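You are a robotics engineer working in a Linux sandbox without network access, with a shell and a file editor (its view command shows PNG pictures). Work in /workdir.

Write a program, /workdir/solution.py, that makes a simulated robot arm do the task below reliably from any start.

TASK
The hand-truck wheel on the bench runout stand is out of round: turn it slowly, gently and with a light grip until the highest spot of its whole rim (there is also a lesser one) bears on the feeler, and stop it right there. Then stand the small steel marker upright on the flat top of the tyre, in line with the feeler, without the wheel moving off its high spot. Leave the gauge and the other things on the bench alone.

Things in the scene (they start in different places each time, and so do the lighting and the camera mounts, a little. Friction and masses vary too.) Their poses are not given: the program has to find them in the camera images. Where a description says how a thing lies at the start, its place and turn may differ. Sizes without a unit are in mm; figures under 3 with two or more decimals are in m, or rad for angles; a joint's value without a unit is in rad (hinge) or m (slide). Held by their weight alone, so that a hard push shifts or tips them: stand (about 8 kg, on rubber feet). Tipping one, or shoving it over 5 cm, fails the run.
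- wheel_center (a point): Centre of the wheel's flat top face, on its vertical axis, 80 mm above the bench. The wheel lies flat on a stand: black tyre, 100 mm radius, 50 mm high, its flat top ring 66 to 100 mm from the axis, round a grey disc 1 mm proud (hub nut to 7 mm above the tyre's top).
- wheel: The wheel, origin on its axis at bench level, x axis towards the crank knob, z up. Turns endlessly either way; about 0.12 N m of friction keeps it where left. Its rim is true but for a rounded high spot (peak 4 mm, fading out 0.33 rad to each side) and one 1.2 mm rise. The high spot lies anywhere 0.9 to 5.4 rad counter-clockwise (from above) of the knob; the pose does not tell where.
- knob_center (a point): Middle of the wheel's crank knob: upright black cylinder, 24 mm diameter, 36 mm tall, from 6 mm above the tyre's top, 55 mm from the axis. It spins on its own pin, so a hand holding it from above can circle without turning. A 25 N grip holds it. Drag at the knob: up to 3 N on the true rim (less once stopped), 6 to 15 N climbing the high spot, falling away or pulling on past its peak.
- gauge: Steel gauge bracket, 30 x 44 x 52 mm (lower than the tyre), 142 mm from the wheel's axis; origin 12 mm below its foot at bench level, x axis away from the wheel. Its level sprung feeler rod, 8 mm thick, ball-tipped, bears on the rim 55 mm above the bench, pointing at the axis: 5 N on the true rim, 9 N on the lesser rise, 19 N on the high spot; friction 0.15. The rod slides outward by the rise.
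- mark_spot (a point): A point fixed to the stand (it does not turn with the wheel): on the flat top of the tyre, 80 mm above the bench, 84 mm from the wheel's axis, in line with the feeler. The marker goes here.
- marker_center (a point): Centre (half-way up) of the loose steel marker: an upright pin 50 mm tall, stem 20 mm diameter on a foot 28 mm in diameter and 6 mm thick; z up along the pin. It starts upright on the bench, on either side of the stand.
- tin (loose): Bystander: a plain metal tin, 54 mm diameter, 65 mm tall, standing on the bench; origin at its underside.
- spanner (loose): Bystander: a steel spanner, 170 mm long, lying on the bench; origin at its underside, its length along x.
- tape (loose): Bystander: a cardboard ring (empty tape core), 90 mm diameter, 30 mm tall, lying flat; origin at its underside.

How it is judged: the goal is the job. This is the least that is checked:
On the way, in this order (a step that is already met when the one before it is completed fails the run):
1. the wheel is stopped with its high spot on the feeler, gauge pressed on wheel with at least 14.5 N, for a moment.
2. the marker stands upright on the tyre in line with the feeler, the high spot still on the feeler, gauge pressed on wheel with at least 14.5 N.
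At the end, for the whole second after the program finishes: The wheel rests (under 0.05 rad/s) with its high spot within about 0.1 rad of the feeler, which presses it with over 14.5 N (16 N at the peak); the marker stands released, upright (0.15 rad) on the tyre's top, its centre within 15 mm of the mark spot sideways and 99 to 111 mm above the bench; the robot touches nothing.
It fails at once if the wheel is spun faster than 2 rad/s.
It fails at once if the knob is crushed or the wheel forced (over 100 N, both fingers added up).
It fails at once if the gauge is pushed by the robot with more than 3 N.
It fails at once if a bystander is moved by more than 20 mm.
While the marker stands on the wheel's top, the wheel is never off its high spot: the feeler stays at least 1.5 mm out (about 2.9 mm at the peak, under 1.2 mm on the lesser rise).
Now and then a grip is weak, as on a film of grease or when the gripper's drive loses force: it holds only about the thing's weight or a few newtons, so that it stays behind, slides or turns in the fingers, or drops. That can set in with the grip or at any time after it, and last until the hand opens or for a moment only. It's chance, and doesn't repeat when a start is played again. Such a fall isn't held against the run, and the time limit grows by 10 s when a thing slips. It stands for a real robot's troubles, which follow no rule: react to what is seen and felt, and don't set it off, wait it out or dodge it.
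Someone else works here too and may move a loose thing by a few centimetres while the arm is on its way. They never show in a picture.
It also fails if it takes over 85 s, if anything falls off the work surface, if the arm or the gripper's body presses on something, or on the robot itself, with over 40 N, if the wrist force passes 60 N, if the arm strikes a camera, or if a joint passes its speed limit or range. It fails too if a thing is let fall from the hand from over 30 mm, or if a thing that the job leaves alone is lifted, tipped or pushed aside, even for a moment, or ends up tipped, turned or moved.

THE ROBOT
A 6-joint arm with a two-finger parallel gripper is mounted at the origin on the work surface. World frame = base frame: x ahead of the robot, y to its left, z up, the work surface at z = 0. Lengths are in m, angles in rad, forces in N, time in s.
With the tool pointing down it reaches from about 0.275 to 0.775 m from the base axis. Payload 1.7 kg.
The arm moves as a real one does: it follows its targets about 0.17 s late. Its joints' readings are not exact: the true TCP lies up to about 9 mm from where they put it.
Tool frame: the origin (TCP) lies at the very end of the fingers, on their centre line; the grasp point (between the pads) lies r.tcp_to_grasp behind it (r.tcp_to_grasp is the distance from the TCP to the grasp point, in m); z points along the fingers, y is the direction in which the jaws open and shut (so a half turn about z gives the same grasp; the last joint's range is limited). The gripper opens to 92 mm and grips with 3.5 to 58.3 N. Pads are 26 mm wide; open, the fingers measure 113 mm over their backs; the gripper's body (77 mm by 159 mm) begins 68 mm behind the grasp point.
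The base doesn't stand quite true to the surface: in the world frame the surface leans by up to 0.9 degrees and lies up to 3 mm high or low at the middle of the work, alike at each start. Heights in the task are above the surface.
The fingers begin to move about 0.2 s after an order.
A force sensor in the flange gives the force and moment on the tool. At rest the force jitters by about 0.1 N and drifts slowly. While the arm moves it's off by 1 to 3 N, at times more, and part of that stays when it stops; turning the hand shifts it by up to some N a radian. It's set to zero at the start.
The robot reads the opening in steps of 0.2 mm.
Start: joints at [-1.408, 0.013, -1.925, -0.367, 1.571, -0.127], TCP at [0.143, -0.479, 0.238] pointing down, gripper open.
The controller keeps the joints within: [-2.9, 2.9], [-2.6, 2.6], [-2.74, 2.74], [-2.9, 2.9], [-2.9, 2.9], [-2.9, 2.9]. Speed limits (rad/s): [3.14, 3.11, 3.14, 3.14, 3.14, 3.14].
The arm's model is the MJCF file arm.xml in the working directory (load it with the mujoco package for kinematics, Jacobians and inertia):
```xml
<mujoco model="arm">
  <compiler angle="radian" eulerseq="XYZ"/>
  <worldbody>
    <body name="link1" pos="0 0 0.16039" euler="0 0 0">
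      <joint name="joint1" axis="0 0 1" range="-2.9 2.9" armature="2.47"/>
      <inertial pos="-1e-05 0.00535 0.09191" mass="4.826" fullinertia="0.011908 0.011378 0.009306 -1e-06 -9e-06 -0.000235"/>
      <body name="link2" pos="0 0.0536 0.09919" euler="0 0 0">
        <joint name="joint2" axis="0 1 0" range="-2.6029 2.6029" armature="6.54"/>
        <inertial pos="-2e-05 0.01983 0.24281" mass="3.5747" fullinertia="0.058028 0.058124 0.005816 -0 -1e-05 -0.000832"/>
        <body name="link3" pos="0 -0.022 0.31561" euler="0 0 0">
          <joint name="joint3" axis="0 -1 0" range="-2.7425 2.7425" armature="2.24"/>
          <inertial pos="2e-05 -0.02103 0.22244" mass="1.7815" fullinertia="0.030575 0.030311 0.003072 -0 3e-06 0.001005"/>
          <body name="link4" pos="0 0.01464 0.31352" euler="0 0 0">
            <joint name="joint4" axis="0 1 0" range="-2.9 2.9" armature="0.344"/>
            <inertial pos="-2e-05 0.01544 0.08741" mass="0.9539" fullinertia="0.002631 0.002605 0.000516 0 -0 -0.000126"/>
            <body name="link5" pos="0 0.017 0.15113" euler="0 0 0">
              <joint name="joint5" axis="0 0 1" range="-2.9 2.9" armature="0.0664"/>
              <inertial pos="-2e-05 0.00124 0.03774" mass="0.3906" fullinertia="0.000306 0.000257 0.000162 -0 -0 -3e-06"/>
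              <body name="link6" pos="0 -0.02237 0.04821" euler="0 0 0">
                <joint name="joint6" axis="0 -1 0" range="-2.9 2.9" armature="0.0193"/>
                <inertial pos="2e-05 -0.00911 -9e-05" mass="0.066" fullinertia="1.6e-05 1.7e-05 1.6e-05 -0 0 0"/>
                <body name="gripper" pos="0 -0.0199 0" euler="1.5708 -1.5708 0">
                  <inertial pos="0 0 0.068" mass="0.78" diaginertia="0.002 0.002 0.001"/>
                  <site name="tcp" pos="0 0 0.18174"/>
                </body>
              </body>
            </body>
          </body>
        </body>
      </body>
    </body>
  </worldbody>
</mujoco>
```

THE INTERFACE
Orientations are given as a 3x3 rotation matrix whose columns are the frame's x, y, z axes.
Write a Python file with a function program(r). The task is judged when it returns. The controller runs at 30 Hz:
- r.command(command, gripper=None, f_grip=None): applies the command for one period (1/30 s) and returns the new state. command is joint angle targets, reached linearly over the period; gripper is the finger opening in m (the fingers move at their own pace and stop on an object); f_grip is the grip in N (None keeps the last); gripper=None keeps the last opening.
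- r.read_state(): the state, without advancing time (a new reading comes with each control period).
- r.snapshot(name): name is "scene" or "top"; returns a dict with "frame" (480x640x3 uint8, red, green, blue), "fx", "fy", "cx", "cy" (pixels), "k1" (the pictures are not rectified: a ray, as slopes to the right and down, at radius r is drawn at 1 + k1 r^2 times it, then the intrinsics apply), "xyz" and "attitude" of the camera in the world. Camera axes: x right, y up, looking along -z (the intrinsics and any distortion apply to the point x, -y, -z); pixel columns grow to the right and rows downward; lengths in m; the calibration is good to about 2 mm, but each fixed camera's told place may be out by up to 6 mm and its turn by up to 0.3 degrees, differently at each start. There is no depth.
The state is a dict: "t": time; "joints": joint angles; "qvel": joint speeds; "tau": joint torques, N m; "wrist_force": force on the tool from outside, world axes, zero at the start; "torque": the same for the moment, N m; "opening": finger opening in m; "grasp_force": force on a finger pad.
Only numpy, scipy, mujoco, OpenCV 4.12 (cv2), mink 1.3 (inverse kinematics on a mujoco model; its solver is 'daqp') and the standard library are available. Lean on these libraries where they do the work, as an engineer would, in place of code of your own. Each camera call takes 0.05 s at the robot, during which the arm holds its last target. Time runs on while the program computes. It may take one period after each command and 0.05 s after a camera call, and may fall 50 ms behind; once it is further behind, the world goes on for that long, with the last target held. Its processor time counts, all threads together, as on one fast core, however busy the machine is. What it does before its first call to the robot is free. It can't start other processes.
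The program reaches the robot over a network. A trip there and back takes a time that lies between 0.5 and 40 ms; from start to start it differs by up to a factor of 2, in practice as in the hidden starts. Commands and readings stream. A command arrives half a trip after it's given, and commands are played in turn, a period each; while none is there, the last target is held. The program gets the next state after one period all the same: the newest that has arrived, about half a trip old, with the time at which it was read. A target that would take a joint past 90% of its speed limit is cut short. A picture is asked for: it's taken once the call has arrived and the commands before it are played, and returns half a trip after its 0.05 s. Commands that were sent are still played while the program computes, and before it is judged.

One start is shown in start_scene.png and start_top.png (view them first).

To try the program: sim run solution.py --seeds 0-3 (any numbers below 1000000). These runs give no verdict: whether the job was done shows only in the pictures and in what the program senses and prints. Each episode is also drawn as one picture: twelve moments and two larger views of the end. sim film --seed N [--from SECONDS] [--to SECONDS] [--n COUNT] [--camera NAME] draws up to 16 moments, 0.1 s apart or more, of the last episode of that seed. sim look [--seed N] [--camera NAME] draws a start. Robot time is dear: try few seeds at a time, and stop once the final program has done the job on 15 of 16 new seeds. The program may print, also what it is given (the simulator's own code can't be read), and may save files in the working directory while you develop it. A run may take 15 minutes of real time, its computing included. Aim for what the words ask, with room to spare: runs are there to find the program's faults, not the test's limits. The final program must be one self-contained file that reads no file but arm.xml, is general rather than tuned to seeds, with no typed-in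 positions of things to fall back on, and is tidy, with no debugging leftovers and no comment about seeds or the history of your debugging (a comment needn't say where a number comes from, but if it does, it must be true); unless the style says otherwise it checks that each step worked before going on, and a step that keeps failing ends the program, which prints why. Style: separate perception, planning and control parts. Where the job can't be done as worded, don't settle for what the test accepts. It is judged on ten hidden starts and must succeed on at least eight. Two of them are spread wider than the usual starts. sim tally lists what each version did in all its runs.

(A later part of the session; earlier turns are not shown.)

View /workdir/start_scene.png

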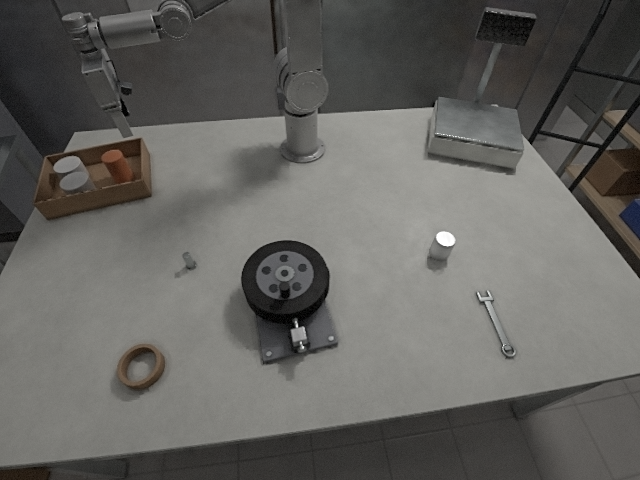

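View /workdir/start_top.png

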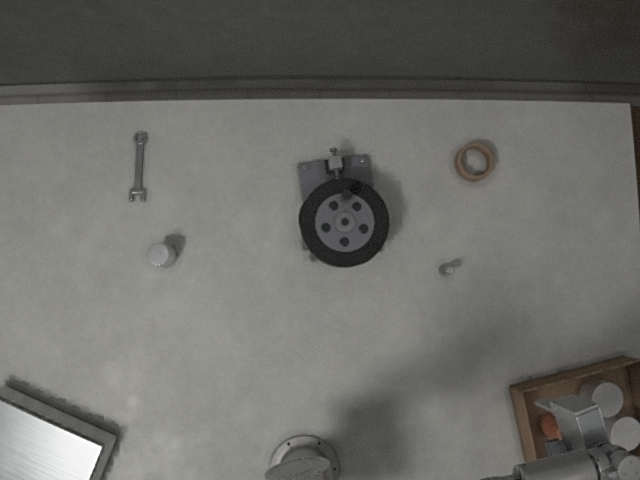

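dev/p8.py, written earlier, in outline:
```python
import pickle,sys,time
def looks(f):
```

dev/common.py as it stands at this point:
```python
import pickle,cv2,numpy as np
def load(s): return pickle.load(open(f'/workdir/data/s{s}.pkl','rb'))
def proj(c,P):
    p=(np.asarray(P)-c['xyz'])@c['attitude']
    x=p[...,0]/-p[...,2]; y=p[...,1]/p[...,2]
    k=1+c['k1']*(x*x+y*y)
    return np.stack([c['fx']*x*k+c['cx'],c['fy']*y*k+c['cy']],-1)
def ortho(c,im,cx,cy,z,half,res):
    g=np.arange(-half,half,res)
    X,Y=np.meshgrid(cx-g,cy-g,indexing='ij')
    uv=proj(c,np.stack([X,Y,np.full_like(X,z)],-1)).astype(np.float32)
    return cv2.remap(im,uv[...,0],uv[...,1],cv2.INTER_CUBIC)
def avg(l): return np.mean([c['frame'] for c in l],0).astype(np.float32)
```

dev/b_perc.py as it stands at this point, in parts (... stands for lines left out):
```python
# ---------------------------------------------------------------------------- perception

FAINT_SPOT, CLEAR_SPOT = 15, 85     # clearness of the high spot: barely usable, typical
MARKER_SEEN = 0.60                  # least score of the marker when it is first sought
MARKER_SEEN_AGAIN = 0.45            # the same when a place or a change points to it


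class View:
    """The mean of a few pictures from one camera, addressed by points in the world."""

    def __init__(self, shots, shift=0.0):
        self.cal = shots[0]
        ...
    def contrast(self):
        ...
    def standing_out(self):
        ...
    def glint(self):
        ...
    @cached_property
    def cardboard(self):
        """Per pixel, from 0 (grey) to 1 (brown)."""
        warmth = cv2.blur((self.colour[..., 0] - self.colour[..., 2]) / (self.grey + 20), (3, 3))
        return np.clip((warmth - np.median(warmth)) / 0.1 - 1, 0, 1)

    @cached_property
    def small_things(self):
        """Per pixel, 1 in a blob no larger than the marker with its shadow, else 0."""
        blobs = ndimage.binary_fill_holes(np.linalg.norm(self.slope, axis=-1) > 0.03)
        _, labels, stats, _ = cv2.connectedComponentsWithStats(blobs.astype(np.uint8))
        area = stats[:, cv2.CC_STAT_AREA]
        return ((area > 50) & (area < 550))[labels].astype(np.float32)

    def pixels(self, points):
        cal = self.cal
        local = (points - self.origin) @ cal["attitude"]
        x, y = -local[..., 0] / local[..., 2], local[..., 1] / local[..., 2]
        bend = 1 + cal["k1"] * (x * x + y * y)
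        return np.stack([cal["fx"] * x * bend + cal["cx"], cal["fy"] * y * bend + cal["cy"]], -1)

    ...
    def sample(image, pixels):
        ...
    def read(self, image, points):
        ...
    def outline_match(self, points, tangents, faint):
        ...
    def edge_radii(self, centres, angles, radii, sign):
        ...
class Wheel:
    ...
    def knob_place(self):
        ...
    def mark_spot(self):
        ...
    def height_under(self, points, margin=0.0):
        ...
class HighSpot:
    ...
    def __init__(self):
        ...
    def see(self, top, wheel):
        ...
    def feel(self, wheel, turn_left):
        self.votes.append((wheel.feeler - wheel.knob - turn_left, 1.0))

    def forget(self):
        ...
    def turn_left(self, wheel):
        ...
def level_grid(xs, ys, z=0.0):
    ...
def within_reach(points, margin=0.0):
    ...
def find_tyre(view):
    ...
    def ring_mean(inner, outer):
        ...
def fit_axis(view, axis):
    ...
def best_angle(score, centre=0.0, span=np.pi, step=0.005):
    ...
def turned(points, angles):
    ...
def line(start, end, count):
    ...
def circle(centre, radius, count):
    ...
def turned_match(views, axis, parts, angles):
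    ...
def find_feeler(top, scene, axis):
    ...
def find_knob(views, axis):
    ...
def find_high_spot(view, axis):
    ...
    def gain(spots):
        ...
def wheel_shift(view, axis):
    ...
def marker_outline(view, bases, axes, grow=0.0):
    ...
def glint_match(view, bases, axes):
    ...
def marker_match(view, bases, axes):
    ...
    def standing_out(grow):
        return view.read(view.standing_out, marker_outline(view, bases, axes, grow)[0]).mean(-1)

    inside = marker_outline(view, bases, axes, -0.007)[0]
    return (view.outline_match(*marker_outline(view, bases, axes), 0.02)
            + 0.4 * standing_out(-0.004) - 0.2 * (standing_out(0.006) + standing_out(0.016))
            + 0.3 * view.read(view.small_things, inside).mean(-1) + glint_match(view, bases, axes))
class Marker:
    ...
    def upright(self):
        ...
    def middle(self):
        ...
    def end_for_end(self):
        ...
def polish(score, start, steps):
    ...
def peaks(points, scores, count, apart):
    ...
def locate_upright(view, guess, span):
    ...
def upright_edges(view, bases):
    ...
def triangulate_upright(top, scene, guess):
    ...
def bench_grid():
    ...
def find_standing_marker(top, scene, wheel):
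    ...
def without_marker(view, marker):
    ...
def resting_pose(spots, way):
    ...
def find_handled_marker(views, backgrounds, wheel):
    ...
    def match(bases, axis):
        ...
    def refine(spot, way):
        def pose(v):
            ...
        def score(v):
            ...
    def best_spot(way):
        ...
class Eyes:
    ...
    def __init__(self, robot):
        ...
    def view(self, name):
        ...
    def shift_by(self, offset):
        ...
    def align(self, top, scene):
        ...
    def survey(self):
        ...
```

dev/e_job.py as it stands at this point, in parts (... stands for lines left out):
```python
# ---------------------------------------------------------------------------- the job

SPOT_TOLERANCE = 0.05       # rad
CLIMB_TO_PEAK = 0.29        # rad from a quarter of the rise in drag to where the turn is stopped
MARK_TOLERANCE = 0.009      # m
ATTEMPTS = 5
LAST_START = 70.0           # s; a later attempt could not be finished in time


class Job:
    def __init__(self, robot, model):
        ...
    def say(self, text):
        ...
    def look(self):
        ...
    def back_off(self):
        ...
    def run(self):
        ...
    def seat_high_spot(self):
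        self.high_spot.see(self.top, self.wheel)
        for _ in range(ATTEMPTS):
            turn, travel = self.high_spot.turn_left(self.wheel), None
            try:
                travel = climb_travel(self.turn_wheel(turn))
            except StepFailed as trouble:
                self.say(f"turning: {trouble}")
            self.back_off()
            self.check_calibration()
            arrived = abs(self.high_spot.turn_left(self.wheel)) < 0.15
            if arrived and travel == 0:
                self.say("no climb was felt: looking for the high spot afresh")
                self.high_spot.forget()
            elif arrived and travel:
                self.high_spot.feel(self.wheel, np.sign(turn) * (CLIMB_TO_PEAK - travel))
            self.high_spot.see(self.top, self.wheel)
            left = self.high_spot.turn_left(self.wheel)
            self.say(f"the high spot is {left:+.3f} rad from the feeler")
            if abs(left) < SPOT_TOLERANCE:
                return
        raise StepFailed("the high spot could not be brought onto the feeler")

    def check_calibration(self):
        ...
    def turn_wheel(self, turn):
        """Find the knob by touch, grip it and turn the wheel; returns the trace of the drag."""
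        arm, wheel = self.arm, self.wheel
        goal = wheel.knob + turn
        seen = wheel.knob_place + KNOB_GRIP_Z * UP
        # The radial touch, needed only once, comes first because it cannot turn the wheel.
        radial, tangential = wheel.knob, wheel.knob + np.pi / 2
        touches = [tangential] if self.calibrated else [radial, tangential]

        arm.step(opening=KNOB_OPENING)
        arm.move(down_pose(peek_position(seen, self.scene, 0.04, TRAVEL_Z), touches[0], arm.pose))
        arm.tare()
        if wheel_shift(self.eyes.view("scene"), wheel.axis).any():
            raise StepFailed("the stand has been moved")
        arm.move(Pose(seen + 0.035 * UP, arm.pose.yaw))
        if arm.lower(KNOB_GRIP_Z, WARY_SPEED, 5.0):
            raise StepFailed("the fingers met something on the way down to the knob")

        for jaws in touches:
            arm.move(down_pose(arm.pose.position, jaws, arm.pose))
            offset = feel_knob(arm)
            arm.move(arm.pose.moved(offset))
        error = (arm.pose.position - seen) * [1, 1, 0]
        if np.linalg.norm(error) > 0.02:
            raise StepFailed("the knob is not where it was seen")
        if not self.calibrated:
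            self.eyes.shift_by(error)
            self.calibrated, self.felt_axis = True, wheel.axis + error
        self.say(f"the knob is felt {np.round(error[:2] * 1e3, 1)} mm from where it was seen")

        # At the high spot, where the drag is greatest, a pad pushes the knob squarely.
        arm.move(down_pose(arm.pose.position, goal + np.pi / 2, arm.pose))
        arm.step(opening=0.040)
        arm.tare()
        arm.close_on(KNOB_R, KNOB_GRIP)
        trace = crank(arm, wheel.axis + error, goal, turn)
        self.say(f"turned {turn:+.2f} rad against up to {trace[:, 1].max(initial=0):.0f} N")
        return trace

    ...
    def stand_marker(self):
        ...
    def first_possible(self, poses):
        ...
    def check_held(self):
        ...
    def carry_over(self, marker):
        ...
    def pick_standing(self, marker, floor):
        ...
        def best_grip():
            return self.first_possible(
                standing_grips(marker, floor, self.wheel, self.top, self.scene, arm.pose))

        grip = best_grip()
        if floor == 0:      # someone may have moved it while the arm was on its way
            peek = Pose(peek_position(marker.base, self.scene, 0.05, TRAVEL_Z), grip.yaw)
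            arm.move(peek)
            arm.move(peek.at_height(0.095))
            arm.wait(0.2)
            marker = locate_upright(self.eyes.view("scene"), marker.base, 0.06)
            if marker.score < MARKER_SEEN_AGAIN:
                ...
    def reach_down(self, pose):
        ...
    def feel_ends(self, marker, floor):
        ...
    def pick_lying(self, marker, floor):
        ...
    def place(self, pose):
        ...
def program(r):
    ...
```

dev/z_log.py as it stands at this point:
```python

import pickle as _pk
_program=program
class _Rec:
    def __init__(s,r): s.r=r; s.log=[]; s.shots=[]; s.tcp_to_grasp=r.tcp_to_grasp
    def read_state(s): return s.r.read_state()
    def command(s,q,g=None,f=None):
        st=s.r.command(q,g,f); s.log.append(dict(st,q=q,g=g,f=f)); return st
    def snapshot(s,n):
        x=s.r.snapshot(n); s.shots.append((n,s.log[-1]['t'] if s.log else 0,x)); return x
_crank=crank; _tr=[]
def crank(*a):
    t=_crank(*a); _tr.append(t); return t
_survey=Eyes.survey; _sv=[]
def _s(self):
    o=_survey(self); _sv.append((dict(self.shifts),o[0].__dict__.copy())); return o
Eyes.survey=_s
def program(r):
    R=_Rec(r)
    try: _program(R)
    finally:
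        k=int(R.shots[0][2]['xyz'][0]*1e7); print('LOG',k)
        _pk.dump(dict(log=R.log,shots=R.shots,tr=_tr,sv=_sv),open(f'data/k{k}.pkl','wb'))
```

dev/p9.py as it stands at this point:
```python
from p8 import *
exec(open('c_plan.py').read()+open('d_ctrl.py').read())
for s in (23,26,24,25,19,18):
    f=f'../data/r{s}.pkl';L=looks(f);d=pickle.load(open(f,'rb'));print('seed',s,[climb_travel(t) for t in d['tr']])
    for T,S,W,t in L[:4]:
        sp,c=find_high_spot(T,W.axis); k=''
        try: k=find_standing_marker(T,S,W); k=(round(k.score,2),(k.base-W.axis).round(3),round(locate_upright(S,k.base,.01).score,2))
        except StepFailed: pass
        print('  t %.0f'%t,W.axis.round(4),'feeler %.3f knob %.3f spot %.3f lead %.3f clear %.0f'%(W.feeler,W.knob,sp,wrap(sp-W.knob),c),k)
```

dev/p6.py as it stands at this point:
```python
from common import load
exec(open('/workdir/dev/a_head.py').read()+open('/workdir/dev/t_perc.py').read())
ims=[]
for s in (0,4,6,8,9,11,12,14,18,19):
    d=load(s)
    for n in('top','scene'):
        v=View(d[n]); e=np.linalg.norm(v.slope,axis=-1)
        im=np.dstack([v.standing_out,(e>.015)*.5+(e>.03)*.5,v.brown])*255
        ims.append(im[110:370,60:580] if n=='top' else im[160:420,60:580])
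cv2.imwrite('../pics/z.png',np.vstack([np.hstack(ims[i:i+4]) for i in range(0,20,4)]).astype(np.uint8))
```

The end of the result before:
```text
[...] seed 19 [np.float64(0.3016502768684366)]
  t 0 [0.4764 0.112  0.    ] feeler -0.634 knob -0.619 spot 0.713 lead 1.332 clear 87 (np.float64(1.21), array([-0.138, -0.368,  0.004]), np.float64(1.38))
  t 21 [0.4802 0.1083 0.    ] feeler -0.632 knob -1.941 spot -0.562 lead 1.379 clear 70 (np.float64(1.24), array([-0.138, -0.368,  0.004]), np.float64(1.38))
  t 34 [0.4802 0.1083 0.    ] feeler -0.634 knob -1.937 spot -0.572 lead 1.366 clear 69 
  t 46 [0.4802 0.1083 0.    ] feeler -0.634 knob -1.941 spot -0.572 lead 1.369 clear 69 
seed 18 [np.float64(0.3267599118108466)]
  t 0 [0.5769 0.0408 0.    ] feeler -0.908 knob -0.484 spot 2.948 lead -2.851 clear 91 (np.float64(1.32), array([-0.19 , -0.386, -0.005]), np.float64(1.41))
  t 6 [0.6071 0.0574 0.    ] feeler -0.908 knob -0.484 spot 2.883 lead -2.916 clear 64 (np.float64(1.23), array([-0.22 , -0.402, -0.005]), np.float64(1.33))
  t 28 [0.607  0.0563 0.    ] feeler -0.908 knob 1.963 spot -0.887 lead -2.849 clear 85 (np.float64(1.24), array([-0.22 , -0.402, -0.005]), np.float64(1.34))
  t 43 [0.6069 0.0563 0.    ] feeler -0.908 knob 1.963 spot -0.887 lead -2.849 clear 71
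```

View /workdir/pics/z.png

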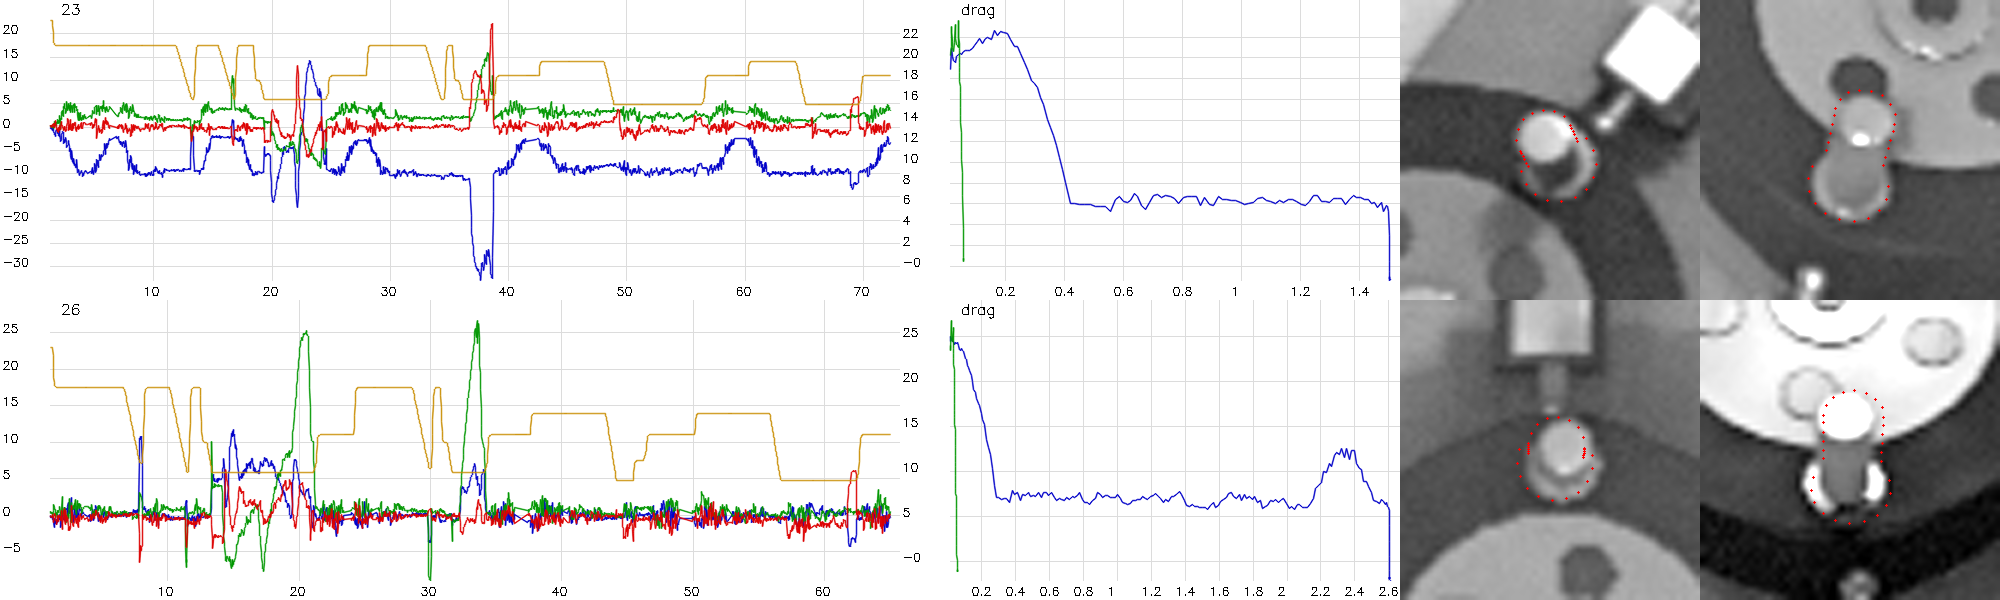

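```bash
cd /workdir/dev; python - <<'E'
s=open('d_ctrl.py').read()
a=s.index('def crank')
s=s[:a]+'''def climb_onset(lefts, drags):
    """The angle that was left to turn when the drag had risen by a quarter up the high spot.

    None if it has not risen, or if the turn began too near the spot to tell.
    """
    lefts, drags = np.array(lefts), np.array(drags)
    true_rim = (lefts > SPOT_HALF_WIDTH + 0.05) & (lefts < SPOT_HALF_WIDTH + 0.5)
    if true_rim.sum() < 5:
        return None
    rise = ndimage.median_filter(drags, 3) - np.median(drags[true_rim])
    rise[lefts > SPOT_HALF_WIDTH + 0.2] = 0
    below = np.flatnonzero(rise[:rise.argmax()] < rise.max() / 4)
    if rise.max() < 3.0 or not len(below):
        return None
    onset = lefts[below[-1]:below[-1] + 2].mean()
    return onset if abs(onset - CLIMB_TO_PEAK) < 0.2 else None


def crank(arm, axis, goal, turn):
    """Carry the gripped knob round `axis` by about `turn`, and stop on the high spot.

    The pictures put that at the knob's bearing `goal`; the climb, once felt, has the greater
    say. The hand gives way to radial and vertical force. Returns the greatest drag and the
    turn still left according to the climb alone (None if none was felt).
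    """
    sense = np.sign(turn)
    angle = bearing(arm.pose.position - axis)
    centre = arm.pose.position - KNOB_ORBIT * heading(angle)
    left = to_go = abs(turn)
    speed, felt, lefts, drags = 0.0, None, [], []
    began = arm.time
    while to_go > 0:
        speed = min(TURN_SPEED, speed + 1.0 * PERIOD, 0.08 + 1.3 * to_go)
        angle += sense * speed * PERIOD
        now = bearing(arm.position - axis)
        outward, force = heading(now), arm.force
        centre = centre + YIELD * PERIOD * ((force @ outward) * outward + 0.7 * force[2] * UP)
        arm.step(Pose(centre + KNOB_ORBIT * heading(angle), arm.pose.yaw))
        if not arm.holds(KNOB_R):
            raise StepFailed("the knob slipped in the fingers")
        if np.linalg.norm(force) > MAX_LOAD or arm.time > began + abs(turn) / TURN_SPEED + 5.0:
            raise StepFailed("the wheel does not follow the hand")

        left += wrap(sense * (goal - now) - left)
        if arm.time > began + 0.35:     # the wheel is under way
            lefts.append(left)
            drags.append(-sense * force @ np.cross(UP, outward))
        onset = climb_onset(lefts, drags)
        felt = None if onset is None else CLIMB_TO_PEAK - (onset - left)
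        to_go = left if felt is None else (left + FELT_WEIGHT * felt) / (1 + FELT_WEIGHT)
    return max(drags, default=0.0), None if felt is None else sense * felt


'''
s=s.replace('''YIELD =''','''CLIMB_TO_PEAK = 0.31        # rad the hand goes from a quarter of the rise in drag to the peak
YIELD =''',1)
open('d_ctrl.py','w').write(s)

s=open('b_perc.py').read()
s=s.replace('turn_left, 1.0))','turn_left, FELT_WEIGHT))').replace('''barely usable, typical
''','''barely usable, typical
FELT_WEIGHT = 2.0                   # of a climb that was felt, against a typical sighting
''')
open('b_perc.py','w').write(s)

s=open('e_job.py').read()
s=s.replace('CLIMB_TO_PEAK = 0.29        # rad from a quarter of the rise in drag to where the turn is stopped\n','')
a=s.index('            turn, travel =');b=s.index('            self.high_spot.see(self.top, self.wheel)\n            left')
s=s[:a]+'''            turn = self.high_spot.turn_left(self.wheel)
            try:
                felt, turned_through = self.turn_wheel(turn), True
            except StepFailed as trouble:
                felt, turned_through = None, False
                self.say(f"turning: {trouble}")
            self.back_off()
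            self.check_calibration()
            if turned_through and abs(self.high_spot.turn_left(self.wheel)) < 0.2:
                if felt is not None:
                    self.high_spot.feel(self.wheel, felt)
                elif abs(turn) > 2 * SPOT_HALF_WIDTH:
                    self.say("no climb was felt: looking for the high spot afresh")
                    self.high_spot.forget()
'''+s[b:]
s=s.replace('''        trace = crank(arm, wheel.axis + error, goal, turn)
        self.say(f"turned {turn:+.2f} rad against up to {trace[:, 1].max(initial=0):.0f} N")
        return trace''','''        drag, felt = crank(arm, wheel.axis + error, goal, turn)
        climb = "no climb felt" if felt is None else f"{felt:+.3f} rad left by feel"
        self.say(f"turned {turn:+.2f} rad against up to {drag:.0f} N, {climb}")
        return felt''').replace('returns the trace of the drag.','returns the turn left by feel.')
open('e_job.py','w').write(s)
s=open('z_log.py').read().replace('t=_crank(*a); _tr.append(t); return t','return _crank(*a)');open('z_log.py','w').write(s)
E
cat > p10.py <<'E'
from p8 import *
from common import load
exec(open('c_plan.py').read())
def ev(n,T,S,W):
    k=find_standing_marker(T,S,W)
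    class W2(Wheel):
        def height_under(s,p,m=0): return Wheel.height_under(s,p,m)+(np.linalg.norm((p-k.base)[...,:2],axis=-1)<.06)
    k2=find_standing_marker(T,S,W2(W.axis,W.feeler,W.knob))
    print(n,'%.2f %.2f'%(k.score,k2.score),k2.base[:2].round(2),end=' | ')
MARKER_SEEN=0
import p8; p8.MARKER_SEEN=0
for s in range(1,27):
    d=pickle.load(open(f'../data/r{s}.pkl','rb'))
    for x in d['sv']: x[1].pop('spot_lead',0)
    pickle.dump(d,open(f'../data/r{s}.pkl','wb'))
    L=looks(f'../data/r{s}.pkl'); l=[x for x in L if x[3]>20][0]
    ev(s,*L[0][:3]); ev(s,*l[:3]); print()
E
python p10.py
```

```text
1 1.09 0.61 [0.74 0.29] | 1 1.10 0.60 [0.75 0.29] | 
2 1.31 0.38 [ 0.45 -0.33] | 2 1.31 0.37 [ 0.45 -0.33] | 
3 1.23 0.49 [ 0.46 -0.38] | 3 1.23 0.47 [ 0.46 -0.38] | 
4 1.27 0.40 [0.65 0.36] | 4 1.23 0.41 [0.65 0.35] | 
5 1.28 0.50 [0.19 0.69] | 5 1.28 0.49 [0.19 0.69] | 
6 1.11 0.42 [ 0.78 -0.12] | 6 1.20 0.50 [ 0.78 -0.12] | 
7 1.27 0.49 [ 0.35 -0.32] | 7 1.26 0.63 [ 0.35 -0.32] | 
8 1.16 0.65 [0.7  0.33] | 8 1.17 0.65 [0.7  0.34] | 
9 1.21 0.67 [0.72 0.33] | 9 1.20 0.75 [0.72 0.32] | 
10 1.24 0.34 [ 0.11 -0.59] | 10 1.25 0.33 [0.18 0.71] | 
11 0.93 0.43 [0.68 0.37] | 11 1.22 0.53 [0.49 0.29] | 
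12 1.09 0.62 [0.67 0.36] | 12 1.08 0.63 [0.67 0.36] | 
13 1.13 0.51 [ 0.47 -0.35] | 13 1.13 0.51 [ 0.47 -0.35] | 
14 1.17 0.46 [0.41 0.32] | 14 1.16 0.59 [0.42 0.31] | 
15 1.20 0.47 [0.45 0.34] | 15 1.21 0.45 [0.45 0.34] | 
16 1.26 0.45 [ 0.54 -0.22] | 16 1.25 0.46 [ 0.54 -0.22] | 
17 1.25 0.45 [0.19 0.69] | 17 1.25 0.47 [0.19 0.69] | 
18 1.32 0.42 [0.53 0.31] | 18 1.24 0.41 [0.44 0.31] | 
19 1.21 0.39 [0.4  0.04] | 19 1.24 0.35 [0.51 0.28] | 
20 1.10 0.43 [0.7  0.11] | 20 1.08 0.44 [0.68 0.13] | 
21 1.34 0.66 [0.69 0.36] | 21 1.34 0.67 [0.69 0.36] | 
22 1.17 0.40 [0.59 0.4 ] | 22 1.18 0.40 [0.59 0.4 ] | 
23 0.85 0.50 [ 0.45 -0.31] | 23 0.67 0.49 [ 0.44 -0.31] | 
24 1.27 0.54 [0.64 0.41] | 24 1.26 0.53 [0.64 0.4 ] | 
25 1.16 0.52 [0.73 0.33] | 25 1.15 0.40 [ 0.54 -0.35] | 
26 0.87 0.56 [ 0.75 -0.04] | 26 1.19 0.55 [ 0.75 -0.05] |
```

```bash
cd /workdir/dev; python - <<'E'
s=open('b_perc.py').read()
a=s.index('    def small_things');b=s.index('    def pixels')
s=s[:a]+'''    def blob_kind(self):
        """Per pixel, 1 in a blob as small as the marker with its shadow, -1 in one as long and
        thin as the spanner, else 0."""
        edges = (np.linalg.norm(self.slope, axis=-1) > 0.03).astype(np.uint8)
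        kinds = np.zeros(edges.shape, np.float32)
        for blob in cv2.findContours(edges, cv2.RETR_LIST, cv2.CHAIN_APPROX_SIMPLE)[0]:
            if cv2.contourArea(blob, oriented=True) < -40:      # an outer border, not a hole's
                width, length = sorted(cv2.minAreaRect(blob)[1])
                if length < 45 and cv2.contourArea(blob) < 480:
                    cv2.drawContours(kinds, [blob], 0, 1.0, cv2.FILLED)
                elif 50 < length < 100 and width < length / 3:
                    cv2.drawContours(kinds, [blob], 0, -1.0, cv2.FILLED)
        return kinds

'''+s[b:]
s=s.replace('view.small_things','view.blob_kind')
s=s.replace('''MARKER_SEEN = 0.60                  # least score of the marker when it is first sought
MARKER_SEEN_AGAIN = 0.45            # the same when a place or a change points to it
''','''MARKER_SEEN = 0.45                  # least score of a marker that counts as found
''').replace('MARKER_SEEN_AGAIN','MARKER_SEEN')
open('b_perc.py','w').write(s)
s=open('e_job.py').read().replace('MARKER_SEEN_AGAIN','MARKER_SEEN');open('e_job.py','w').write(s)
E
python p10.py
```

```text
1 1.09 0.43 [ 0.43 -0.32] | 1 1.10 0.37 [ 0.43 -0.33] | 
2 1.31 0.38 [ 0.45 -0.33] | 2 1.31 0.41 [ 0.18 -0.5 ] | 
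3 1.23 0.53 [ 0.46 -0.38] | 3 1.23 0.52 [ 0.46 -0.38] | 
4 1.27 0.39 [ 0.78 -0.04] | 4 1.23 0.35 [ 0.53 -0.33] | 
5 1.28 0.50 [0.19 0.69] | 5 1.28 0.49 [0.19 0.69] | 
6 1.11 0.42 [ 0.78 -0.12] | 6 1.20 0.50 [ 0.78 -0.12] | 
7 1.27 0.46 [ 0.35 -0.32] | 7 1.26 0.63 [ 0.35 -0.32] | 
8 1.16 0.55 [0.7  0.33] | 8 1.17 0.55 [0.7  0.34] | 
9 1.21 0.57 [0.72 0.33] | 9 1.20 0.49 [0.19 0.7 ] | 
10 1.24 0.34 [ 0.11 -0.59] | 10 1.25 0.33 [0.18 0.71] | 
11 0.93 0.42 [0.49 0.28] | 11 1.22 0.53 [0.49 0.29] | 
12 1.09 0.52 [0.67 0.36] | 12 1.08 0.53 [0.67 0.36] | 
13 1.13 0.51 [ 0.47 -0.35] | 13 1.13 0.51 [ 0.47 -0.35] | 
14 1.17 0.46 [0.41 0.32] | 14 1.16 0.59 [0.42 0.31] | 
15 1.20 0.47 [0.45 0.34] | 15 1.21 0.45 [0.45 0.34] | 
16 1.26 0.45 [ 0.54 -0.22] | 16 1.25 0.46 [ 0.54 -0.22] | 
17 1.25 0.45 [0.19 0.69] | 17 1.25 0.47 [0.19 0.69] | 
18 1.32 0.42 [0.53 0.31] | 18 1.24 0.41 [0.44 0.31] | 
19 1.21 0.39 [0.4  0.04] | 19 1.24 0.35 [0.51 0.28] | 
20 1.10 0.43 [0.7  0.11] | 20 1.08 0.44 [0.68 0.13] | 
21 1.34 0.56 [0.69 0.36] | 21 1.34 0.57 [0.69 0.36] | 
22 1.17 0.31 [0.52 0.34] | 22 1.18 0.31 [0.53 0.33] | 
23 0.85 0.50 [ 0.45 -0.31] | 23 0.67 0.49 [ 0.44 -0.31] | 
24 1.27 0.44 [0.64 0.41] | 24 1.26 0.44 [ 0.44 -0.18] | 
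25 1.16 0.40 [0.42 0.03] | 25 1.15 0.40 [ 0.54 -0.35] | 
26 0.87 0.56 [ 0.75 -0.04] | 26 1.19 0.55 [ 0.75 -0.05] |
```

```bash
cd /workdir/dev; cat a_head.py b_perc.py c_plan.py d_ctrl.py e_job.py > ../solution.py; cd ..; awk 'length>104' solution.py; sim run solution.py --seeds 100-107
```

```text
seed 100: ran (41.63 s, 1.74 s of it while the program computed)
  peaks (forces smoothed over 0.04 s; joint_speed as a share of its limit): {'wrist_N': 18.29, 'joint_speed': 0.66}
  printed:
     12.4 s  the knob is felt [3.7 2. ] mm from where it was seen
     20.3 s  turned +2.08 rad against up to 20 N, +0.000 rad left by feel
     22.9 s  the high spot is -0.005 rad from the feeler
     39.4 s  the marker stands 2 mm from the mark spot, the high spot is -0.010 rad from the feeler
     39.4 s  done
seed 101: ran (41.72 s, 1.9 s of it while the program computed)
  peaks (forces smoothed over 0.04 s; joint_speed as a share of its limit): {'wrist_N': 21.6, 'joint_speed': 0.66}
  printed:
     12.5 s  the knob is felt [ 1.7 -0.2] mm from where it was seen
     19.1 s  turned +1.41 rad against up to 20 N, -0.003 rad left by feel
     22.1 s  the high spot is -0.007 rad from the feeler
     39.4 s  the marker stands 7 mm from the mark spot, the high spot is -0.007 rad from the feeler
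     39.4 s  done
seed 102: ran (46.55 s, 1.7 s of it while the program computed)
  peaks (forces smoothed over 0.04 s; joint_speed as a share of its limit): {'wrist_N': 20.58, 'joint_speed': 0.66}; upsets: ['stand was moved 26 mm at 2.8 s']
  printed:
      3.8 s  turning: the stand has been moved
      5.5 s  the high spot is +3.134 rad from the feeler
     15.9 s  the knob is felt [ 1.6 -1. ] mm from where it was seen
     25.5 s  turned +3.13 rad against up to 20 N, -0.001 rad left by feel
     28.1 s  the high spot is +0.001 rad from the feeler
     44.4 s  the marker stands 2 mm from the mark spot, the high spot is -0.004 rad from the feeler
     44.4 s  done
seed 103: ran (45.43 s, 2.03 s of it while the program computed)
  peaks (forces smoothed over 0.04 s; joint_speed as a share of its limit): {'wrist_N': 19.61, 'joint_speed': 0.66}; upsets: ['stand was moved 18 mm at 2.5 s']
  printed:
      3.5 s  turning: the stand has been moved
      5.2 s  the high spot is -1.703 rad from the feeler
     15.7 s  the knob is felt [ 1.  -2.8] mm from where it was seen
     23.3 s  turned -1.70 rad against up to 18 N, -0.002 rad left by feel
     26.1 s  the high spot is +0.006 rad from the feeler
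     43.1 s  the marker stands 1 mm from the mark spot, the high spot is +0.011 rad from the feeler
     43.1 s  done
seed 104: ran (41.14 s, 1.36 s of it while the program computed)
  peaks (forces smoothed over 0.04 s; joint_speed as a share of its limit): {'wrist_N': 20.92, 'joint_speed': 0.7}
  printed:
     11.5 s  the knob is felt [ 4.8 -2.3] mm from where it was seen
     19.5 s  turned +2.07 rad against up to 22 N, +0.009 rad left by feel
     22.6 s  the high spot is -0.011 rad from the feeler
     39.0 s  the marker stands 4 mm from the mark spot, the high spot is -0.011 rad from the feeler
     39.0 s  done
seed 105: ran (46.4 s, 1.46 s of it while the program computed)
  peaks (forces smoothed over 0.04 s; joint_speed as a share of its limit): {'wrist_N': 25.71, 'joint_speed': 0.66}; upsets: ['stand was moved 29 mm at 3.2 s']
  printed:
      4.2 s  turning: the stand has been moved
      6.0 s  the high spot is -1.721 rad from the feeler
     16.7 s  the knob is felt [ 2.7 -3.1] mm from where it was seen
     24.3 s  turned -1.72 rad against up to 22 N, -0.006 rad left by feel
     27.1 s  the high spot is +0.010 rad from the feeler
     44.1 s  the marker stands 2 mm from the mark spot, the high spot is +0.010 rad from the feeler
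     44.1 s  done
seed 106: ran (41.58 s, 1.48 s of it while the program computed)
  peaks (forces smoothed over 0.04 s; joint_speed as a share of its limit): {'wrist_N': 20.9, 'joint_speed': 0.66}
  printed:
     12.4 s  the knob is felt [5.3 1.6] mm from where it was seen
     20.1 s  turned -1.95 rad against up to 21 N, +0.006 rad left by feel
     23.0 s  the high spot is +0.013 rad from the feeler
     39.2 s  the marker stands 1 mm from the mark spot, the high spot is +0.008 rad from the feeler
     39.2 s  done
seed 107: ran (40.33 s, 1.45 s of it while the program computed)
  peaks (forces smoothed over 0.04 s; joint_speed as a share of its limit): {'wrist_N': 27.5, 'joint_speed': 0.66}
  printed:
     12.0 s  the knob is felt [0.5 5.1] mm from where it was seen
     18.1 s  turned -1.23 rad against up to 26 N, +0.010 rad left by feel
     20.9 s  the high spot is +0.005 rad from the feeler
     38.0 s  the marker stands 4 mm from the mark spot, the high spot is +0.000 rad from the feeler
     38.0 s  done
seed 100 drawn, picture: /workdir/pics/film_59_100.png
seed 101 drawn, picture: /workdir/pics/film_59_101.png
seed 102 drawn, picture: /workdir/pics/film_59_102.png
seed 103 drawn, picture: /workdir/pics/film_59_103.png
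seed 104 drawn, picture: /workdir/pics/film_59_104.png
seed 105 drawn, picture: /workdir/pics/film_59_105.png
seed 106 drawn, picture: /workdir/pics/film_59_106.png
seed 107 drawn, picture: /workdir/pics/film_59_107.png
8 run
```

```bash
cd /workdir; sim run solution.py --seeds 108-115 | grep -v drawn; python - <<'E'
import cv2,glob,numpy as np
T=[]
for s in range(100,116):
    im=cv2.imread(sorted(glob.glob(f'pics/film_*_{s}.png'))[-1]); t=[]
    for v in (im[675:,:600],im[675:,600:]):
        g=cv2.blur(v.mean(2),(60,60))[170:330,180:430]; y,x=np.unravel_index(g.argmin(),g.shape); y+=170;x+=180
        t.append(cv2.resize(v[y-62:y+63,x-62:x+63],None,fx=2,fy=2,interpolation=cv2.INTER_CUBIC))
    t=np.clip(np.hstack(t)*1.5,0,255).astype(np.uint8); cv2.putText(t,str(s),(5,18),0,.6,(0,0,255)); T.append(t)
cv2.imwrite('pics/z.png',np.vstack([np.hstack(T[i:i+4]) for i in range(0,16,4)]))
E
```

View /workdir/pics/z.png

View /workdir/pics/film_59_101.png

```text
seed 108: ran (56.89 s, 2.07 s of it while the program computed)
  peaks (forces smoothed over 0.04 s; joint_speed as a share of its limit): {'wrist_N': 23.15, 'joint_speed': 0.66}; upsets: ['stand was moved 27 mm at 2.8 s']
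  printed:
      3.6 s  turning: the stand has been moved
      5.4 s  the high spot is -1.001 rad from the feeler
     15.7 s  the knob is felt [4.8 0.3] mm from where it was seen
     21.1 s  turned -1.00 rad against up to 24 N, +0.001 rad left by feel
     23.8 s  the high spot is +0.007 rad from the feeler
     32.9 s  marker: it slipped from the fingers
     37.1 s  the marker stands 507 mm from the mark spot, the high spot is +0.005 rad from the feeler
     54.6 s  the marker stands 2 mm from the mark spot, the high spot is +0.002 rad from the feeler
     54.6 s  done
seed 109: ran (41.3 s, 1.55 s of it while the program computed)
  peaks (forces smoothed over 0.04 s; joint_speed as a share of its limit): {'wrist_N': 20.49, 'joint_speed': 0.66}
  printed:
     12.1 s  the knob is felt [1.8 0.1] mm from where it was seen
     19.8 s  turned -1.86 rad against up to 20 N, +0.004 rad left by feel
     22.6 s  the high spot is +0.004 rad from the feeler
     39.1 s  the marker stands 5 mm from the mark spot, the high spot is -0.001 rad from the feeler
     39.1 s  done
seed 110: ran (40.59 s, 2.01 s of it while the program computed)
  peaks (forces smoothed over 0.04 s; joint_speed as a share of its limit): {'wrist_N': 26.9, 'joint_speed': 0.66}
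  printed:
     11.7 s  the knob is felt [4.  0.1] mm from where it was seen
     19.3 s  turned +1.68 rad against up to 26 N, +0.003 rad left by feel
     22.1 s  the high spot is -0.006 rad from the feeler
     38.3 s  the marker stands 6 mm from the mark spot, the high spot is -0.006 rad from the feeler
     38.3 s  done
seed 111: ran (39.43 s, 1.97 s of it while the program computed)
  peaks (forces smoothed over 0.04 s; joint_speed as a share of its limit): {'wrist_N': 22.89, 'joint_speed': 0.66}
  printed:
     11.8 s  the knob is felt [5.2 1.9] mm from where it was seen
     19.1 s  turned -1.69 rad against up to 21 N, +0.018 rad left by feel
     21.9 s  the high spot is +0.014 rad from the feeler
     37.1 s  the marker stands 3 mm from the mark spot, the high spot is +0.007 rad from the feeler
     37.1 s  done
seed 112: ran (43.1 s, 1.53 s of it while the program computed)
  peaks (forces smoothed over 0.04 s; joint_speed as a share of its limit): {'wrist_N': 23.51, 'joint_speed': 0.66}
  printed:
     12.0 s  the knob is felt [-0.2 -3. ] mm from where it was seen
     21.0 s  turned -2.75 rad against up to 22 N, -0.002 rad left by feel
     23.7 s  the high spot is +0.004 rad from the feeler
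     40.7 s  the marker stands 4 mm from the mark spot, the high spot is +0.004 rad from the feeler
     40.7 s  done
seed 113: ran (38.96 s, 1.62 s of it while the program computed)
  peaks (forces smoothed over 0.04 s; joint_speed as a share of its limit): {'wrist_N': 20.06, 'joint_speed': 0.66}
  printed:
     12.2 s  the knob is felt [ 2.9 -2.8] mm from where it was seen
     17.2 s  turned +0.92 rad against up to 20 N, -0.009 rad left by feel
     20.2 s  the high spot is +0.005 rad from the feeler
     36.6 s  the marker stands 5 mm from the mark spot, the high spot is +0.005 rad from the feeler
     36.6 s  done
seed 114: ran (41.4 s, 1.75 s of it while the program computed)
  peaks (forces smoothed over 0.04 s; joint_speed as a share of its limit): {'wrist_N': 27.7, 'joint_speed': 0.66}
  printed:
     11.7 s  the knob is felt [10.  -0.2] mm from where it was seen
     20.0 s  turned +2.38 rad against up to 25 N, -0.002 rad left by feel
     22.7 s  the high spot is -0.008 rad from the feeler
     39.1 s  the marker stands 2 mm from the mark spot, the high spot is -0.008 rad from the feeler
     39.1 s  done
seed 115: ran (40.76 s, 1.43 s of it while the program computed)
  peaks (forces smoothed over 0.04 s; joint_speed as a share of its limit): {'wrist_N': 22.62, 'joint_speed': 0.66}
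  printed:
     12.0 s  the knob is felt [3.2 3.2] mm from where it was seen
     17.5 s  turned -0.97 rad against up to 21 N, +0.001 rad left by feel
     20.4 s  the high spot is -0.002 rad from the feeler
     38.5 s  the marker stands 5 mm from the mark spot, the high spot is -0.002 rad from the feeler
     38.5 s  done
8 run
```

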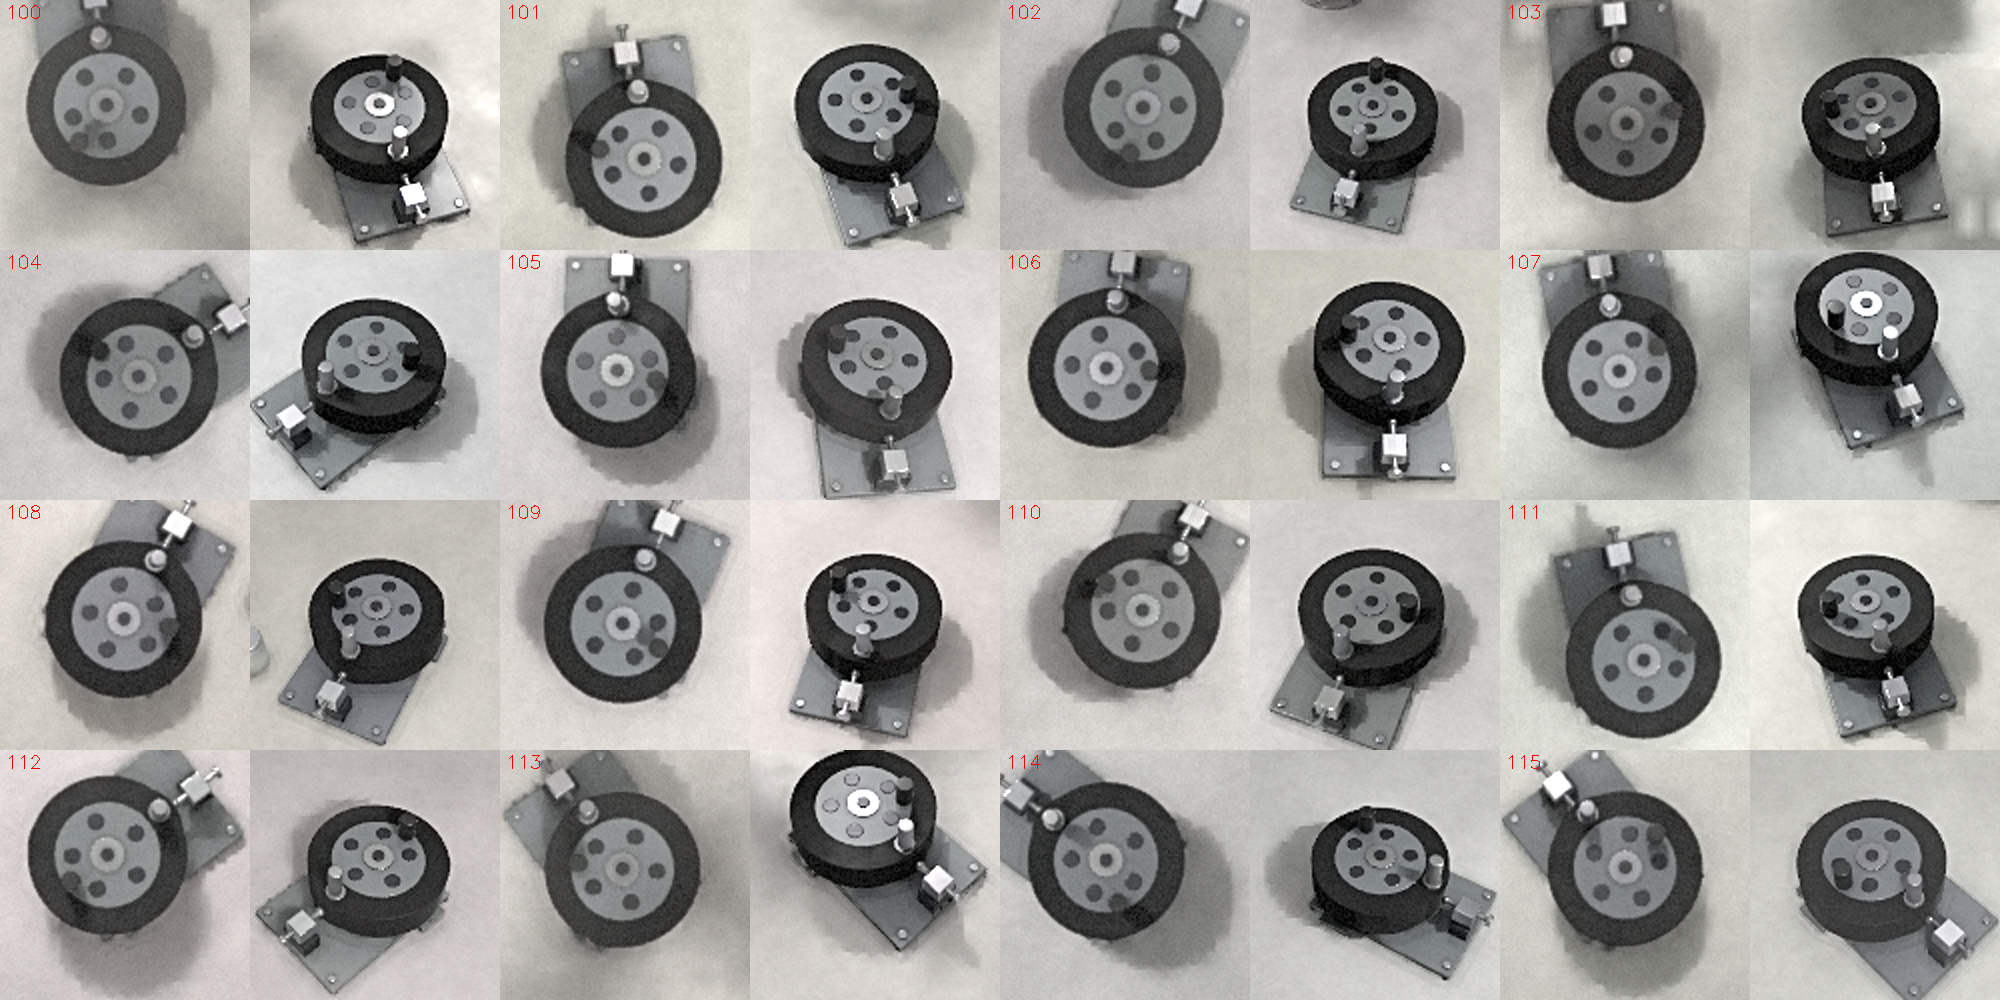

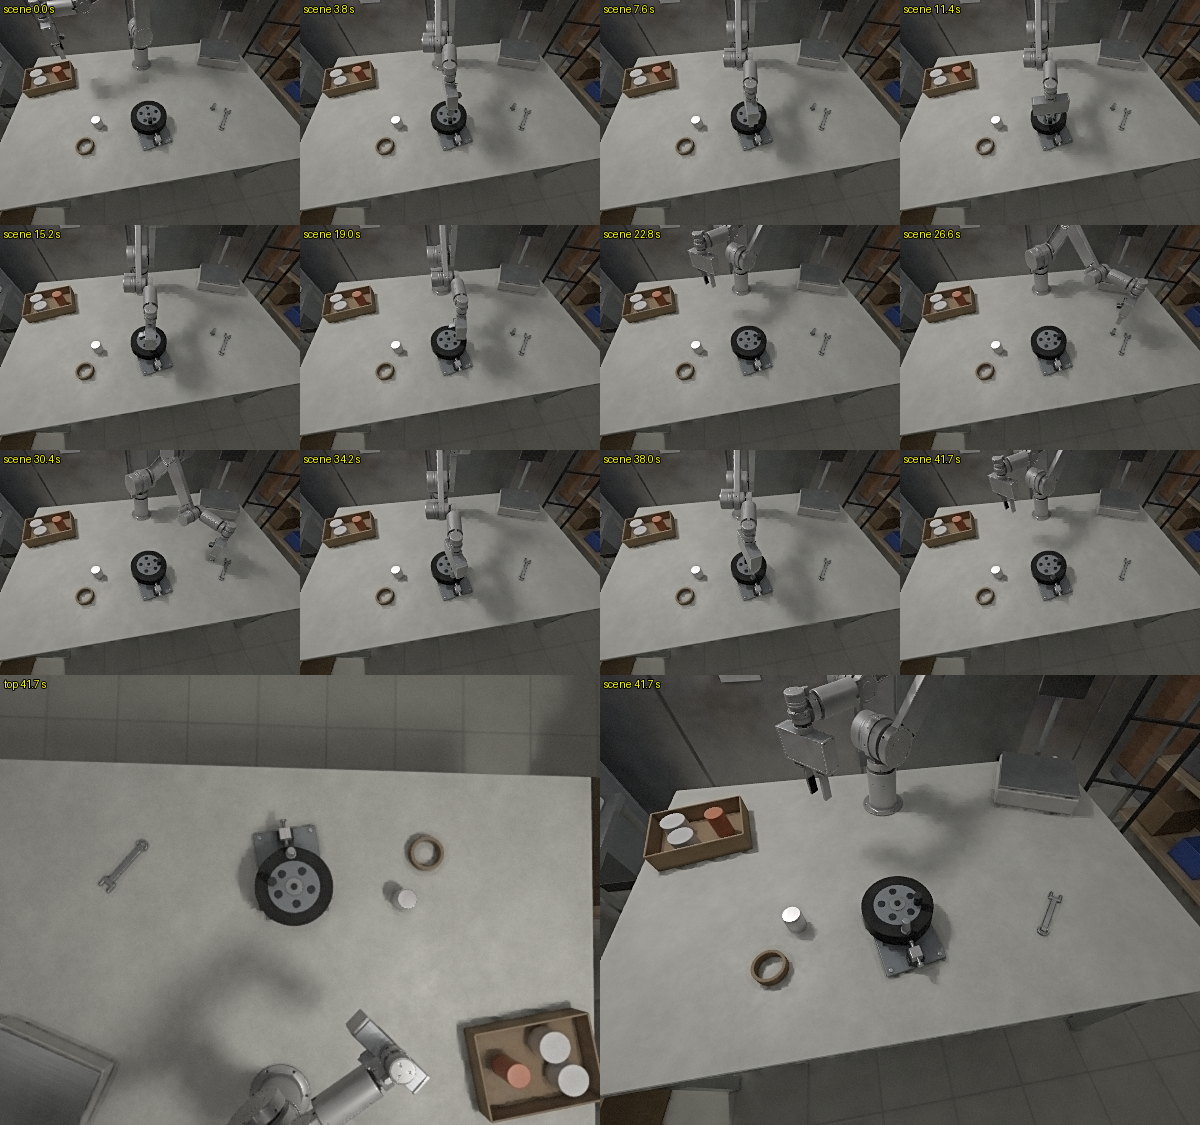

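```bash
cd /workdir; sim film --seed 108 --from 31.6 --to 34.6 --n 8; sim tally | tail -25; python - <<'E'
import re,ast
s=open('solution.py').read();t=ast.parse(s)
names={n.name for n in ast.walk(t) if isinstance(n,(ast.FunctionDef,ast.ClassDef))}|set(re.findall(r'\b[A-Z][A-Z_]{2,}\b',s))
print('unused:',[n for n in names if len(re.findall(r'\b'+n+r'\b',s))<2], len(s.splitlines()))
E
grep -n -i -e seed -e 'print(' -e 'open(' solution.py; ls pics/part*
```

```text
picture: /workdir/pics/part_1_108.png
version 1, dev/snap.py: 2 runs, on seeds 0-1; peak wrist force 0 N, highest fall 0 mm, largest shift of a thing to be left alone 0 mm
version 2, dev/snap.py: 20 runs, on seeds 0-19; peak wrist force 0 N, highest fall 0 mm, largest shift of a thing to be left alone 0 mm
version 3, dev/exp.py: 3 runs, on seeds 1-3; peak wrist force 39 N, highest fall 0 mm, largest shift of a thing to be left alone 0 mm
version 4, dev/logged.py: 4 runs, on seeds 1-4; peak wrist force 27 N, highest fall 0 mm, largest shift of a thing to be left alone 0 mm
version 5, dev/logged.py: 8 runs, on seeds 5-12; peak wrist force 28 N, highest fall 0 mm, largest shift of a thing to be left alone 0 mm
version 6, dev/logged.py: 4 runs, on seeds 13-16; peak wrist force 26 N, highest fall 101 mm, largest shift of a thing to be left alone 0 mm
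version 7, dev/logged.py: 4 runs, on seeds 17-20; peak wrist force 61 N, highest fall 92 mm, largest shift of a thing to be left alone 0 mm
version 8, dev/logged.py: 2 runs, on seeds 21-22; peak wrist force 24 N, highest fall 0 mm, largest shift of a thing to be left alone 0 mm
version 9, dev/logged.py: 2 runs, on seeds 23-24; peak wrist force 32 N, highest fall 0 mm, largest shift of a thing to be left alone 0 mm
version 10, dev/logged.py: 2 runs, on seeds 25-26; peak wrist force 26 N, highest fall 89 mm, largest shift of a thing to be left alone 0 mm
version 11, solution.py as it stands: 16 runs, on seeds 100-115; peak wrist force 28 N, highest fall 0 mm, largest shift of a thing to be left alone 0 mm
unused: ['program', 'CHAIN_APPROX_SIMPLE', 'INTER_LINEAR', 'BORDER_REPLICATE', 'RETR_LIST'] 1177
943:        print(f"{self.arm.time:5.1f} s  {text}")
pics/part_0_13.png
pics/part_1_108.png
```

View /workdir/pics/part_1_108.png

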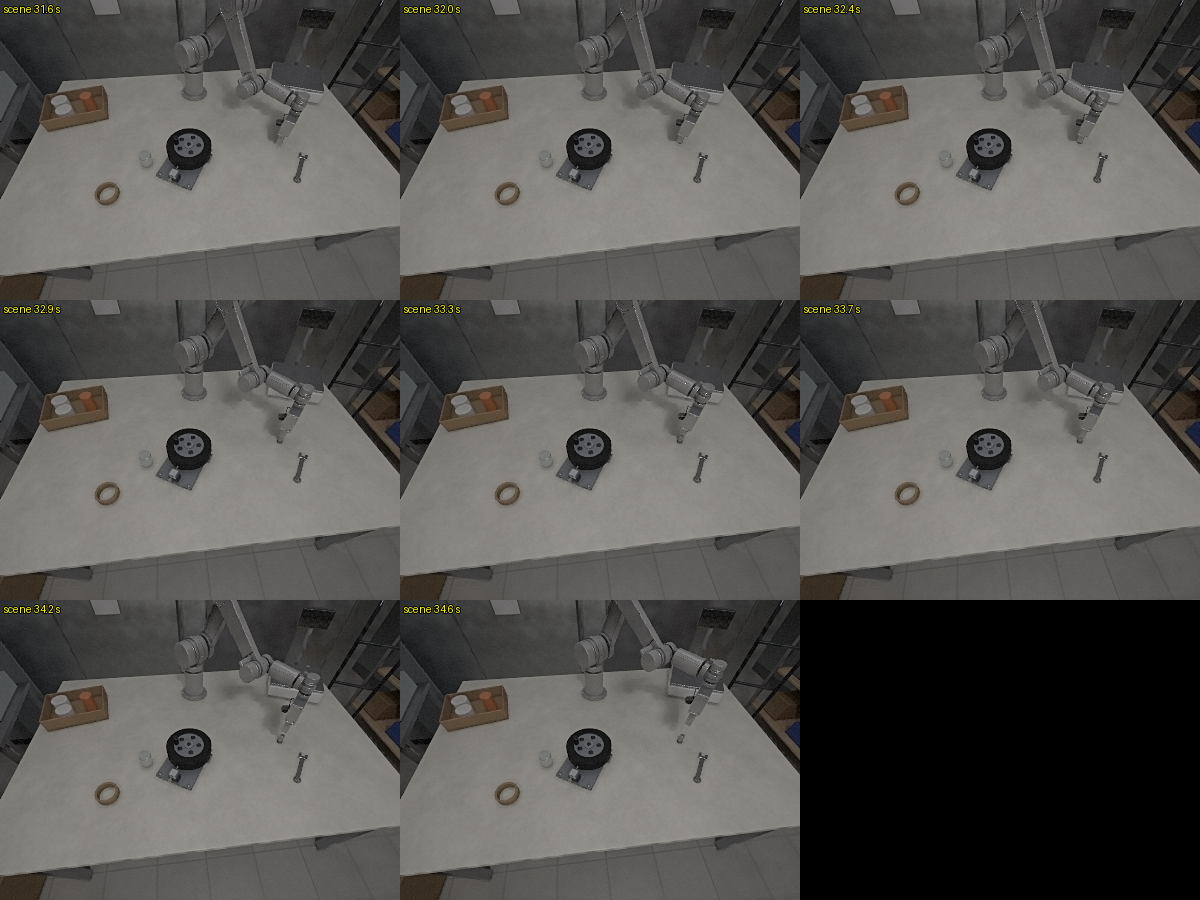

